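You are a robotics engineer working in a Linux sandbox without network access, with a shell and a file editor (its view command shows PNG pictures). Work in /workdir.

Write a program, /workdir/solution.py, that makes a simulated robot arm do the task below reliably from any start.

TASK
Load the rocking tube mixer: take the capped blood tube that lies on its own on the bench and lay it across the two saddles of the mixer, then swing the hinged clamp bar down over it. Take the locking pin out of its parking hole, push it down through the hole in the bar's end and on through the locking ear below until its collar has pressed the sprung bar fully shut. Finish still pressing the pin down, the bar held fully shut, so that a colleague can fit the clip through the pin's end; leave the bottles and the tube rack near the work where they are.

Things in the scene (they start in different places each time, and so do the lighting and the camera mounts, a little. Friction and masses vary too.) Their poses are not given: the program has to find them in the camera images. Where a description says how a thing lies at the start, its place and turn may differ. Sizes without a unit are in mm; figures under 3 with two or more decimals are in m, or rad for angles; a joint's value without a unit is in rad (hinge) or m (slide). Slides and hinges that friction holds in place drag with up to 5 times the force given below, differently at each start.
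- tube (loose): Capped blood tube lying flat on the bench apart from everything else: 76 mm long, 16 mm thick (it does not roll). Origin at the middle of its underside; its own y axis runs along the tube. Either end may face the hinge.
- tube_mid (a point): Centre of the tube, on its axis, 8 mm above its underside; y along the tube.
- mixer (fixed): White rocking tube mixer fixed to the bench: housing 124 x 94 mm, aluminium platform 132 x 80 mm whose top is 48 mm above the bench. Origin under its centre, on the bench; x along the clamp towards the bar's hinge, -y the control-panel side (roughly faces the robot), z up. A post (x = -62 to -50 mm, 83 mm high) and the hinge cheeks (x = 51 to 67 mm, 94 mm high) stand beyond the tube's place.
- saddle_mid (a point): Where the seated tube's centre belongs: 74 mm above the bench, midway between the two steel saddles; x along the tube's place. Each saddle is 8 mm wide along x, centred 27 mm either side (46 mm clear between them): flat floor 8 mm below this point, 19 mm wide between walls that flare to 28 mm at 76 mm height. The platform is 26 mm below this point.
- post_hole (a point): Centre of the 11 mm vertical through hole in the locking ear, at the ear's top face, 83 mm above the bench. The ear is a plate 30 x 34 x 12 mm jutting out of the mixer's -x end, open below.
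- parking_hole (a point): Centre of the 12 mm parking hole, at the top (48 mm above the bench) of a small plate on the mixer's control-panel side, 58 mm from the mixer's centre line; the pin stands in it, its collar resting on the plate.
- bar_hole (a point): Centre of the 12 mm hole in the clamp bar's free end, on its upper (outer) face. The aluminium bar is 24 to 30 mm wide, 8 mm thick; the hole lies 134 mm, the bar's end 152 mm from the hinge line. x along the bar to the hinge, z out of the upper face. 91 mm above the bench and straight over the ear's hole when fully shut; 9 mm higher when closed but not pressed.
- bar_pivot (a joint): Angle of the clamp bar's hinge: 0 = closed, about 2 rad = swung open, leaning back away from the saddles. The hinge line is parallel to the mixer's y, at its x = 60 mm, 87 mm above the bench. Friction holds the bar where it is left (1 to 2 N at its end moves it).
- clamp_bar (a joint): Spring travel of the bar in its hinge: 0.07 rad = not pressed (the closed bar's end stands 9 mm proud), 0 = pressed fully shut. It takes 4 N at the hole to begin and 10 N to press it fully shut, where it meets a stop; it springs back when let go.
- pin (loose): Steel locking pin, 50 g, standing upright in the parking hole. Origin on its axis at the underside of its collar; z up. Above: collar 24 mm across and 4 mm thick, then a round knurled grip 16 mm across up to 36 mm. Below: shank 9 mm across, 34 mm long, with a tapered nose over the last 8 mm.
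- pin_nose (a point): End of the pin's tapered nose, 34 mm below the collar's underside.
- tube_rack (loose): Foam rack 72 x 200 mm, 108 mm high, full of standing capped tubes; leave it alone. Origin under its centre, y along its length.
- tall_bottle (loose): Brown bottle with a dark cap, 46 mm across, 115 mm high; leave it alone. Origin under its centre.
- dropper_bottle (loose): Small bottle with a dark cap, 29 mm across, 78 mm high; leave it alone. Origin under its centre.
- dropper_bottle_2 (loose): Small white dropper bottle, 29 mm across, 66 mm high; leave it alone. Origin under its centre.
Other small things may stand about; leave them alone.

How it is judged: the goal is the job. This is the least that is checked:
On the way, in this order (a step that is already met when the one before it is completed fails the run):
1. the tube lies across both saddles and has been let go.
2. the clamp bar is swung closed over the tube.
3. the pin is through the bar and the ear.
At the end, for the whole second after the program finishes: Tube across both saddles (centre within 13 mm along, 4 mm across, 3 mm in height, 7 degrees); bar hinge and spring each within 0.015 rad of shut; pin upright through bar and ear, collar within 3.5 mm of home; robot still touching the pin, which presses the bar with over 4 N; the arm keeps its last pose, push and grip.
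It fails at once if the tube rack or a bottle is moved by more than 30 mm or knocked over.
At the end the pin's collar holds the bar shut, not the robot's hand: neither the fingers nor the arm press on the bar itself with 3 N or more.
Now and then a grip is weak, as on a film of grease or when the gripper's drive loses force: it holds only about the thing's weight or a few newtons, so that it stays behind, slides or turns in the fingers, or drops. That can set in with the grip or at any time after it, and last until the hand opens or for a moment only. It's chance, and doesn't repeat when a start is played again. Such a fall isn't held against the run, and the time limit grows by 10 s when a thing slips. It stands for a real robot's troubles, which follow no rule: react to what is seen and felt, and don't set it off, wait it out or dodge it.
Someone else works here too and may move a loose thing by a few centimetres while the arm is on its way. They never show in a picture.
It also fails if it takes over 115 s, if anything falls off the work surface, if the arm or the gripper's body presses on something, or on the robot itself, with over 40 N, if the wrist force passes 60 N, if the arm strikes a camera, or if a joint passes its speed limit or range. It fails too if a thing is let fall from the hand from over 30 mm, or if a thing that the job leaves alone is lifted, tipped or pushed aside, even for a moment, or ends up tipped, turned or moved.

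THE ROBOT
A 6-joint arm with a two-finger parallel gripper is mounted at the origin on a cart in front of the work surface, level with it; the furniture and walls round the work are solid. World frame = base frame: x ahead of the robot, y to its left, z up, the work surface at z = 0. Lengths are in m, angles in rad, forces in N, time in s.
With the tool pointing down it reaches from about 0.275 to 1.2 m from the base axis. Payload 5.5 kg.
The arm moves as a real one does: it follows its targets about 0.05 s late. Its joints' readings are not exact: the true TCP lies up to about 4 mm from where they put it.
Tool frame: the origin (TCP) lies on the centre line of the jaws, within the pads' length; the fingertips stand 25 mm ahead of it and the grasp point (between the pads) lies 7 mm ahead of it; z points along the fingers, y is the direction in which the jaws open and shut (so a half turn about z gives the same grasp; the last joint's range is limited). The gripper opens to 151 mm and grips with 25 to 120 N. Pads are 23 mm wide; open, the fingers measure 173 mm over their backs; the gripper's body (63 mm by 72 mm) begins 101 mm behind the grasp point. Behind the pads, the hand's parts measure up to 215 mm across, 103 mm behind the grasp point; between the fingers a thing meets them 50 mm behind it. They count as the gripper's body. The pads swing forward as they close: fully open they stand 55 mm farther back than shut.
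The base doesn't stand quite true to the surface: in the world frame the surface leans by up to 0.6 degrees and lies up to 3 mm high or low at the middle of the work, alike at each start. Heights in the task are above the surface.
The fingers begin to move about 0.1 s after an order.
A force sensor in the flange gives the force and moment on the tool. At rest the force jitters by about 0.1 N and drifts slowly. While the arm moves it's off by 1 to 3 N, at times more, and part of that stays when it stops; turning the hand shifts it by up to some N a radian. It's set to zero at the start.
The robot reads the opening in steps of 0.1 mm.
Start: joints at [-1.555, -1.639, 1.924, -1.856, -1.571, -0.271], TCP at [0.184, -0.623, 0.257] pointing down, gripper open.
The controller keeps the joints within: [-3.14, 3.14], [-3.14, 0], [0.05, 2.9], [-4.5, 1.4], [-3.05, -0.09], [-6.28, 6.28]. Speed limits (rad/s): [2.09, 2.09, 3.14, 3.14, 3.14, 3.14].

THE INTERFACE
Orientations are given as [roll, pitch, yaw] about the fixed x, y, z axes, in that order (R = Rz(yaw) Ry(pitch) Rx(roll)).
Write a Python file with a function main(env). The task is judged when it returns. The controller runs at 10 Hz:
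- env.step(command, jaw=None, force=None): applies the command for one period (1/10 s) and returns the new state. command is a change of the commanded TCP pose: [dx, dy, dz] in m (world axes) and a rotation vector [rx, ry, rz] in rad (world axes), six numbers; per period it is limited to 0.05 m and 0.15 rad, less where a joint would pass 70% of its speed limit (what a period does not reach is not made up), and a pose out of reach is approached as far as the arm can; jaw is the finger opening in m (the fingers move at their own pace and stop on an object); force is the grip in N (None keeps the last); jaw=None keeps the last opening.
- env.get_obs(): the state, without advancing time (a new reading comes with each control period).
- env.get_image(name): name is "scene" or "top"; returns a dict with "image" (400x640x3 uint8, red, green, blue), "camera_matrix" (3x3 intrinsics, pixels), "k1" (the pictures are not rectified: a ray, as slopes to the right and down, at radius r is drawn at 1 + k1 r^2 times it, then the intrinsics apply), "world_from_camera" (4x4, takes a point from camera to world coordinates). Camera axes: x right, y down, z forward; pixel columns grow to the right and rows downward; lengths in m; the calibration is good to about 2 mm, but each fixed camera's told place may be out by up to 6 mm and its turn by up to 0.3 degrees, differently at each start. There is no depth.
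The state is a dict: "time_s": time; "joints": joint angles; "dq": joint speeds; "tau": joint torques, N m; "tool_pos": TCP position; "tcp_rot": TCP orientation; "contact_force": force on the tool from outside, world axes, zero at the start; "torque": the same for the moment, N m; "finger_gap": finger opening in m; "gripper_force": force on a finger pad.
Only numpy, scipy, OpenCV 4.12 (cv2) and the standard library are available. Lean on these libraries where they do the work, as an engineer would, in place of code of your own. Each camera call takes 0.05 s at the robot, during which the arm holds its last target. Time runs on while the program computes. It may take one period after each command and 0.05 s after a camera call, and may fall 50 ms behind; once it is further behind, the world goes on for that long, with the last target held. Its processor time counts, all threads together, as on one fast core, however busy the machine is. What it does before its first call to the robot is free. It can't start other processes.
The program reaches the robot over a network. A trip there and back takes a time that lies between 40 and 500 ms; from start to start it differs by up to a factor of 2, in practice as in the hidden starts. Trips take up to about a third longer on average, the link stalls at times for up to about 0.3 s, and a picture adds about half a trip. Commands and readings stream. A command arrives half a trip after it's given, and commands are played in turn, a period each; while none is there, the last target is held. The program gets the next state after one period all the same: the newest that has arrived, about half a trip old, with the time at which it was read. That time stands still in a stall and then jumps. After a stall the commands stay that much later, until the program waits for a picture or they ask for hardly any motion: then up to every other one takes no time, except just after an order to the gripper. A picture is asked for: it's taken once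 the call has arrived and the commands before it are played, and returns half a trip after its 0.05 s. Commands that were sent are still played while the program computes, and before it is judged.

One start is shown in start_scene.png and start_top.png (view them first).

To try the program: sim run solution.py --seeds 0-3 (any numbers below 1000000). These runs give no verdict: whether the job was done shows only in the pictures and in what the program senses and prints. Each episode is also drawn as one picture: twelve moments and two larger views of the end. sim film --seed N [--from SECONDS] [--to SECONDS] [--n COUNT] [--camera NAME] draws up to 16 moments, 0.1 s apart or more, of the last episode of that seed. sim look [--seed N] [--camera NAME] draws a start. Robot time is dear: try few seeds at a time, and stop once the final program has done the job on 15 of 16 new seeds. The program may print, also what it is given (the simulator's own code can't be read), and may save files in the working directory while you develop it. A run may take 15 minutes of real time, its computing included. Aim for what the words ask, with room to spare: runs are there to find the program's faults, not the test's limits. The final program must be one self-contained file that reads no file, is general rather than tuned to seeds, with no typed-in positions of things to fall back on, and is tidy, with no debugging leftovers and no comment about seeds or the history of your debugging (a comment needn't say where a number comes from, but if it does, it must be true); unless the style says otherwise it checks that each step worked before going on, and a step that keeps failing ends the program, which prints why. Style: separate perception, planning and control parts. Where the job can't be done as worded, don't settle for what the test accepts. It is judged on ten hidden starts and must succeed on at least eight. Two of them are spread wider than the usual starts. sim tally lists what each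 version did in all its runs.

View /workdir/start_scene.png

View /workdir/start_top.png

```bash
cd /workdir; ls -la; sim --help; sim run --help; sim look --help; sim film --help; nproc; python3 -V
```

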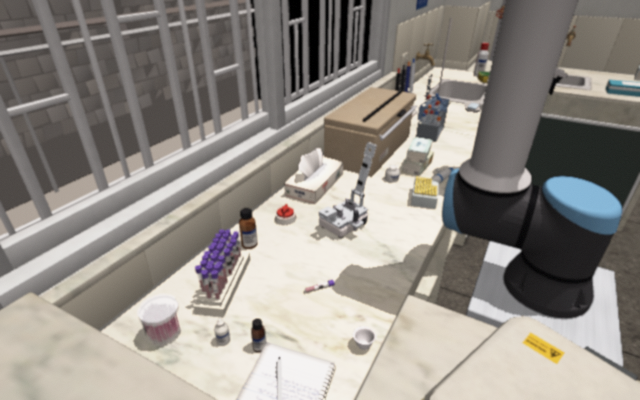

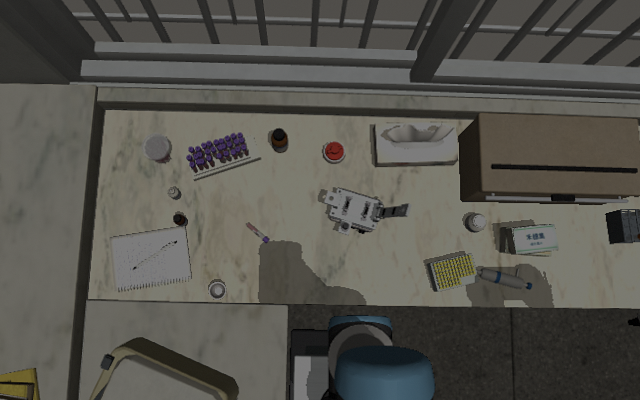

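```text
total 656
drwxr-xr-x  3 agent agent   4096 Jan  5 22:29 .
drwxr-xr-x 23 root  root    4096 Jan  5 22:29 ..
drwxr-xr-x  2 agent agent   4096 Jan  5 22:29 pics
-rw-r--r--  1 agent agent 354582 Jan  1  1970 start_scene.png
-rw-r--r--  1 agent agent 301842 Jan  1  1970 start_top.png
usage: sim [-h] {run,look,film,tally} ...

positional arguments:
  {run,look,film,tally}

options:
  -h, --help            show this help message and exit
usage: sim run [-h] [--seeds SEEDS] [--film] program

positional arguments:
  program

options:
  -h, --help     show this help message and exit
  --seeds SEEDS
  --film
usage: sim look [-h] [--seed SEED] [--camera CAMERA]

options:
  -h, --help       show this help message and exit
  --seed SEED
  --camera CAMERA
usage: sim film [-h] [--seed SEED] [--from START] [--to STOP] [--n N]
                [--camera CAMERA]

options:
  -h, --help       show this help message and exit
  --seed SEED
  --from START
  --to STOP
  --n N
  --camera CAMERA
4
Python 3.13.15
```

```bash
cd /workdir; mkdir -p data; cat > grab.py <<'E'
import numpy as np, pickle, time, os
def main(env):
    o=env.get_obs()
    d={'obs':o}
    for n in ('scene','top'):
        d[n]=[env.get_image(n) for _ in range(3)]
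        print(env.get_obs()['time_s'])
    k=len(os.listdir('data'))
    name='data/g_%d_%d.pkl'%(time.time()*1000,os.getpid())
    pickle.dump(d,open(name,'wb'))
    print(name,o)
    for n in ('scene','top'): print({k:v for k,v in d[n][0].items() if k!='image'})
E
time sim run grab.py --seeds 0-1; ls data pics; sim tally; sim look --seed 2; ls pics
```

```text
seed 0: ran (3.58 s)
  peaks (forces smoothed over 0.04 s; joint_speed as a share of its limit): {'wrist_N': 0.05, 'joint_speed': 0.0}
  printed:
    1.0333
    2.175
    data/g_1799188170513_878.pkl {'time_s': 0.0, 'joints': array([-1.5550033 , -1.63870165,  1.92420637, -1.85629888, -1.57079827,
           -0.27100888]), 'dq': array([ 0.00066855, -0.00035456, -0.0012631 , -0.00061638, -0.00110802,
           -0.00019139]), 'tau': array([-4.61253693e-01, -4.03060718e+01, -4.71648604e+01, -4.57457725e+00,
           -2.00269379e-02,  1.68333989e-02]), 'tool_pos': array([ 0.1838682 , -0.62346495,  0.25700752]), 'tcp_rot': array([ 3.14159137e+00,  2.60776624e-06, -1.28399442e+00]), 'contact_force': array([0., 0., 0.]), 'torque': array([-7.00331311e-05, -9.85388528e-04,  5.96071768e-04]), 'gripper_force': 0.0, 'finger_gap': 0.150763}
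    {'camera_matrix': array([[402.49974695,   0.        , 321.53596241],
           [  0.        , 402.49974695, 204.11886707],
           [  0.        ,   0.        ,   1.        ]]), 'k1': 0.03378362123881065, 'world_from_camera': array([[-0.89024476, -0.22577817,  0.39558626,  0.11798405],
           [-0.45442952,  0.49928532, -0.73770454,  0.88122343],
           [-0.03095283, -0.83650367, -0.5470864 ,  0.70129125],
           [ 0.        ,  0.        ,  0.        ,  1.        ]])}
    {'camera_matrix': array([[516.38506896,   0.        , 312.1487765 ],
           [  0.        , 516.38506896, 200.70514313],
           [  0.        ,   0.        ,   1.        ]]), 'k1': -0.04929518853577387, 'world_from_camera': array([[ 0.0025924 , -0.9826715 ,  0.18533754,  0.31318979],
           [-0.99999543, -0.0022588 ,  0.00201106,  0.15299081],
           [-0.00155757, -0.18534191, -0.98267286,  1.43689998],
           [ 0.        ,  0.        ,  0.        ,  1.        ]])}
seed 1: ran (3.56 s)
  peaks (forces smoothed over 0.04 s; joint_speed as a share of its limit): {'wrist_N': 0.05, 'joint_speed': 0.0}
  printed:
    1.0167
    2.15
    data/g_1799188170454_879.pkl {'time_s': 0.0, 'joints': array([-1.55499918, -1.63869788,  1.92420063, -1.85630297, -1.5707971 ,
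           -0.270998  ]), 'dq': array([-0.00020136,  0.00025867, -0.00107756, -0.00014518,  0.00131268,
            0.00090625]), 'tau': array([-4.52152736e-01, -4.03611052e+01, -4.71440889e+01, -4.56834465e+00,
            2.63495135e-02,  3.91282545e-02]), 'tool_pos': array([ 0.18387127, -0.62346908,  0.25700948]), 'tcp_rot': array([ 3.14159086e+00, -3.54355862e-06, -1.28400118e+00]), 'contact_force': array([0., 0., 0.]), 'torque': array([0.01142121, 0.0076137 , 0.00430364]), 'gripper_force': 0.0, 'finger_gap': 0.150763}
    {'camera_matrix': array([[402.49974695,   0.        , 321.53596241],
           [  0.        , 402.49974695, 204.11886707],
           [  0.        ,   0.        ,   1.        ]]), 'k1': 0.03378362123881065, 'world_from_camera': array([[-0.86803793, -0.26348008,  0.42081872,  0.13413037],
           [-0.49629825,  0.48449526, -0.7203835 ,  0.89959751],
           [-0.01407797, -0.8341718 , -0.55132497,  0.7041758 ],
           [ 0.        ,  0.        ,  0.        ,  1.        ]])}
    {'camera_matrix': array([[516.38506896,   0.        , 312.1487765 ],
           [  0.        , 516.38506896, 200.70514313],
           [  0.        ,   0.        ,   1.        ]]), 'k1': -0.04929518853577387, 'world_from_camera': array([[-1.91150104e-02, -9.86743828e-01,  1.61155932e-01,
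             3.13006229e-01],
           [-9.99817253e-01,  1.89097586e-02, -2.80740288e-03,
             1.42317672e-01],
           [-2.77232301e-04, -1.61180145e-01, -9.86924964e-01,
             1.43237303e+00],
           [ 0.00000000e+00,  0.00000000e+00,  0.00000000e+00,
             1.00000000e+00]])}
2 run
data:
g_1799188170454_879.pkl
g_1799188170513_878.pkl

pics:
version 1, grab.py: 2 runs, on seeds 0-1; peak wrist force 0 N, highest fall 0 mm, largest shift of a thing to be left alone 0 mm
The program as it stands hasn't run.
picture: /workdir/pics/look_1.png
look_1.png

real	0m6.757s
user	0m0.021s
sys	0m0.004s
```

```bash
cd /workdir; mv data/*_878.pkl data/s0.pkl; mv data/*_879.pkl data/s1.pkl
cat > grab.py <<'E'
import pickle, time, os
def main(env):
    d={'obs':env.get_obs()}
    for n in ('scene','top'):
        d[n]=[env.get_image(n) for _ in range(2)]
    name='data/g_%d_%d.pkl'%(time.time()*1000,os.getpid())
    pickle.dump(d,open(name,'wb'))
    print(name, env.get_obs()['time_s'])
E
cat > ren.py <<'E'
import sys,re,os
for l in sys.stdin:
    m=re.match(r'seed (\d+)',l)
    if m: s=m[1]
    m=re.search(r'(data/g_\S+pkl)',l)
    if m: os.rename(m[1],f'data/s{s}.pkl'); print(s,l.strip())
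E
sim run grab.py --seeds 2-11 | python3 ren.py
cat > v.py <<'E'
import pickle,cv2,numpy as np
D=[pickle.load(open(f'data/s{i}.pkl','rb')) for i in range(12)]
for n,(sl) in (('top',np.s_[90:320,90:560]),('scene',np.s_[120:400,100:500])):
    im=[d[n][0]['image'][sl][...,::-1] for d in D]
    cv2.imwrite(f'pics/{n}.png',np.vstack([np.hstack(im[i:i+3]) for i in range(0,12,3)]))
    print([np.std(d[n][0]['image'].astype(float)-d[n][1]['image']).round(2) for d in D])
E
python3 v.py
```

View /workdir/pics/top.png

View /workdir/pics/scene.png

View /workdir/pics/look_1.png

```text
2 data/g_1799188184093_934.pkl 1.4833
3 data/g_1799188185365_937.pkl 1.6917
4 data/g_1799188185618_940.pkl 1.4083
5 data/g_1799188185694_939.pkl 1.75
6 data/g_1799188188929_967.pkl 1.125
7 data/g_1799188190763_970.pkl 1.5417
8 data/g_1799188190637_973.pkl 1.1417
9 data/g_1799188191100_981.pkl 1.8083
10 data/g_1799188193050_1000.pkl 1.225
11 data/g_1799188194372_1008.pkl 1.9417
[np.float64(0.87), np.float64(0.89), np.float64(0.9), np.float64(0.89), np.float64(0.89), np.float64(0.92), np.float64(0.92), np.float64(0.96), np.float64(0.9), np.float64(0.9), np.float64(0.86), np.float64(0.89)]
[np.float64(1.18), np.float64(1.2), np.float64(1.21), np.float64(1.22), np.float64(1.18), np.float64(1.21), np.float64(1.16), np.float64(1.22), np.float64(1.16), np.float64(1.2), np.float64(1.18), np.float64(1.26)]
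```

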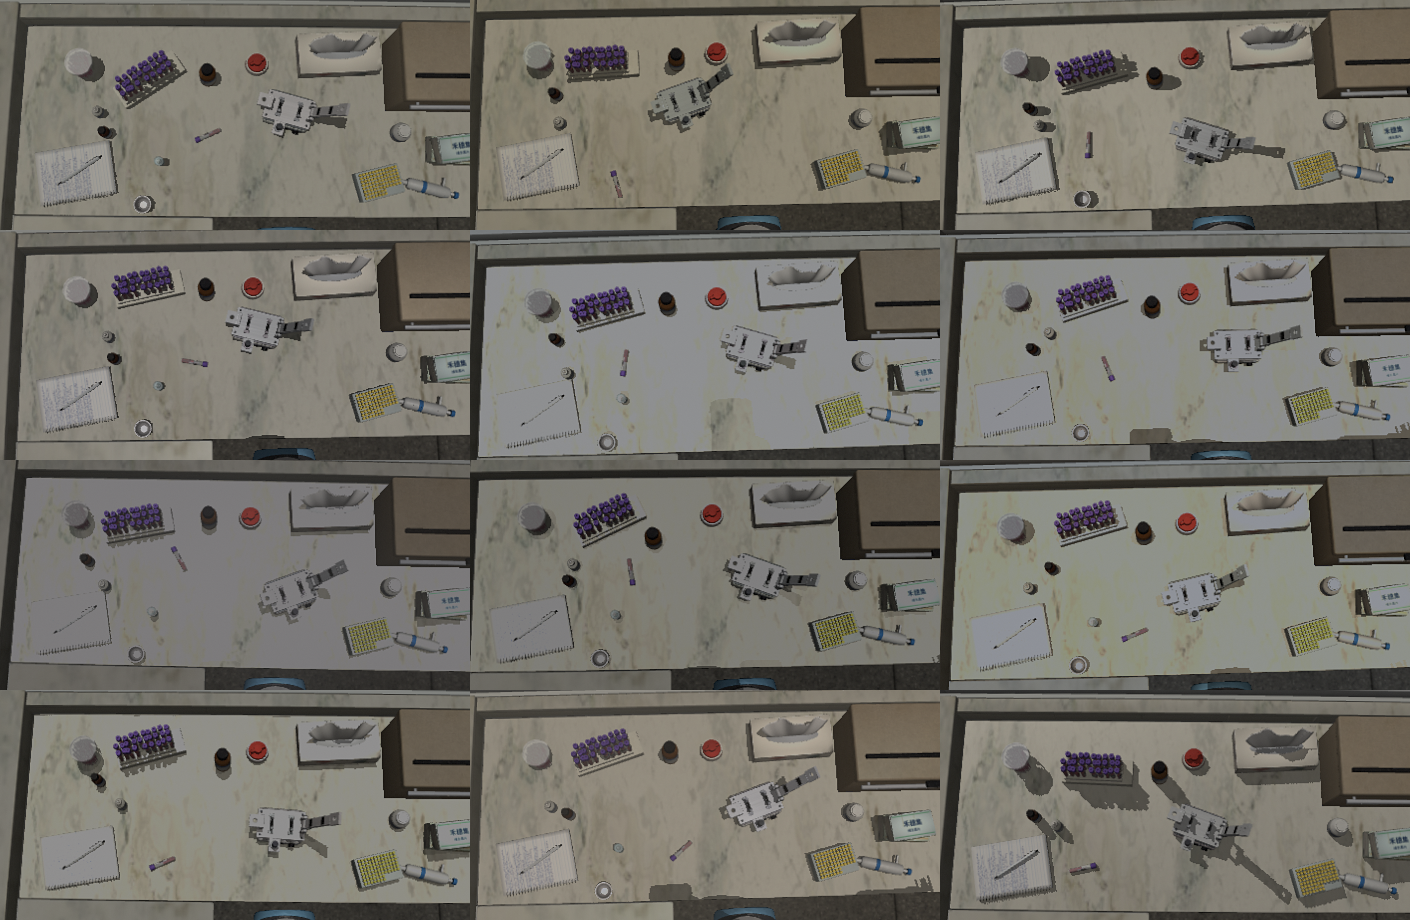

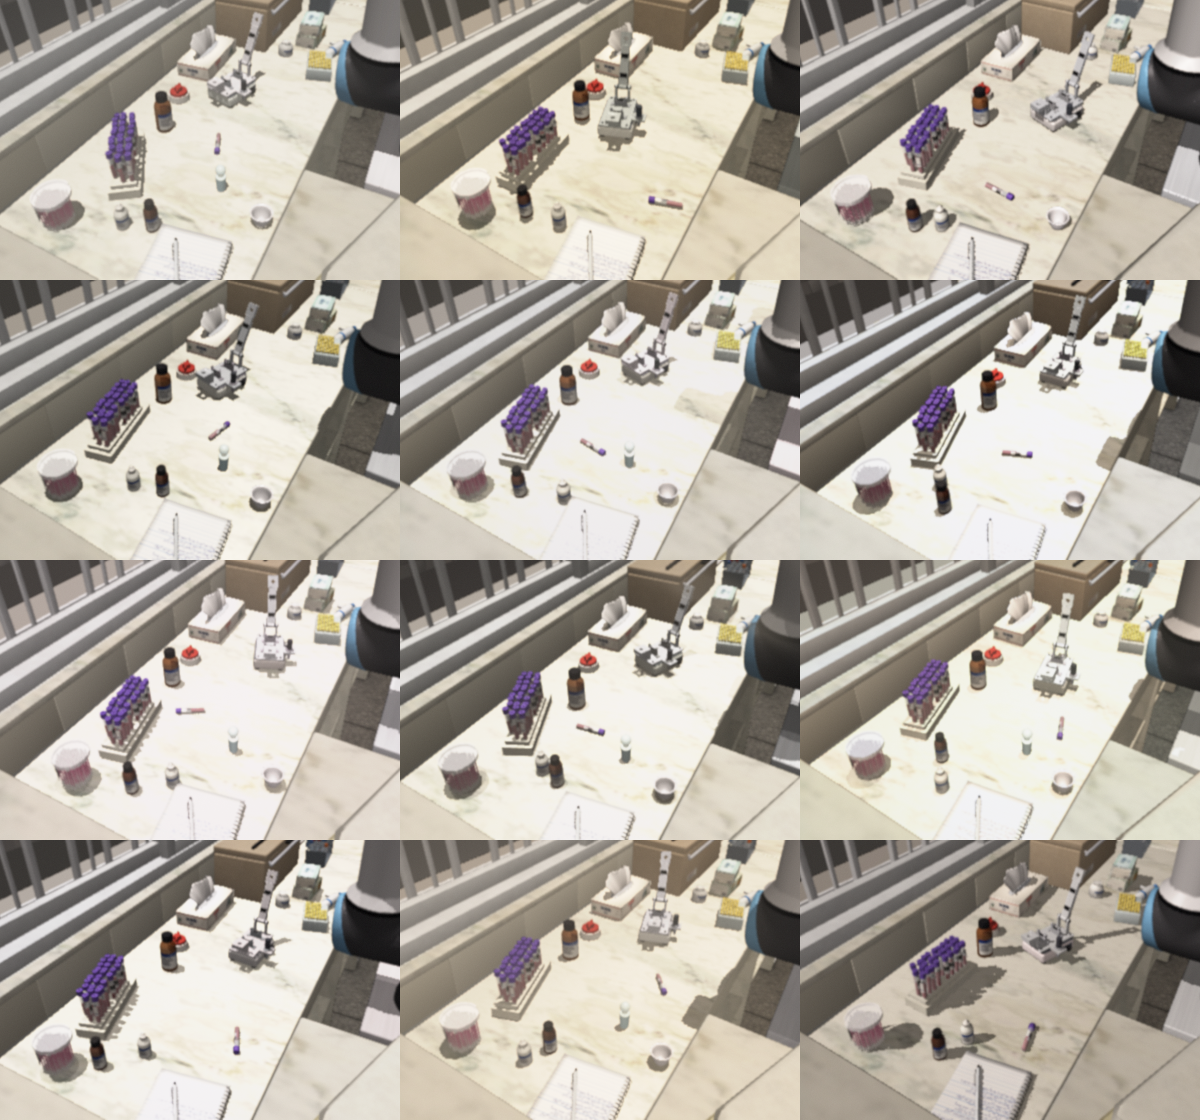

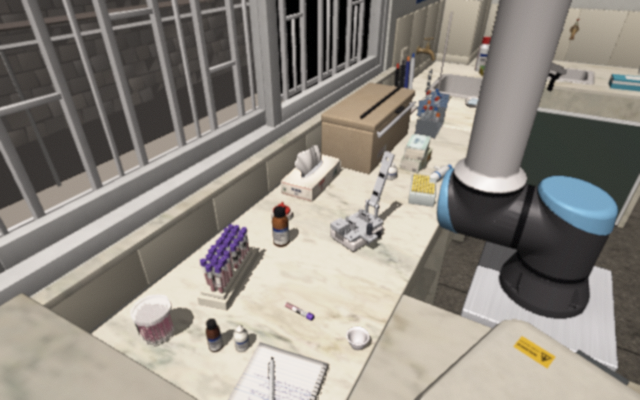

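```bash
cd /workdir; cat > v.py <<'E'
import pickle,cv2,numpy as np
D=[pickle.load(open(f'data/s{i}.pkl','rb')) for i in range(12)]
T=[(290,110),(210,103),(262,140),(255,100),(280,118),(297,115),(290,132),(288,117),(252,133),(280,138),(285,113),(258,136)]
S=[(235,85),(220,118),(255,108),(222,95),(247,85),(262,90),(272,92),(258,95),(255,113),(252,108),(258,88),(248,103)]
a=[];b=[]
for d,t,s in zip(D,T,S):
    x,y=t[0]+90,t[1]+90
    a.append(cv2.resize(cv2.convertScaleAbs(d['top'][0]['image'][y-40:y+35,x-40:x+70,::-1],alpha=1.4),None,fx=6,fy=6,interpolation=cv2.INTER_CUBIC))
    x,y=s[0]+100,s[1]+120
    b.append(cv2.resize(d['scene'][0]['image'][y-85:y+30,x-40:x+45,::-1],None,fx=6,fy=6,interpolation=cv2.INTER_CUBIC))
cv2.imwrite('pics/top.png',np.vstack([np.hstack(a[i:i+3]) for i in range(0,9,3)]))
cv2.imwrite('pics/scene.png',np.vstack([np.hstack(b[i:i+4]) for i in range(0,8,4)]))
E
python3 v.py
```

View /workdir/pics/top.png

View /workdir/pics/scene.png

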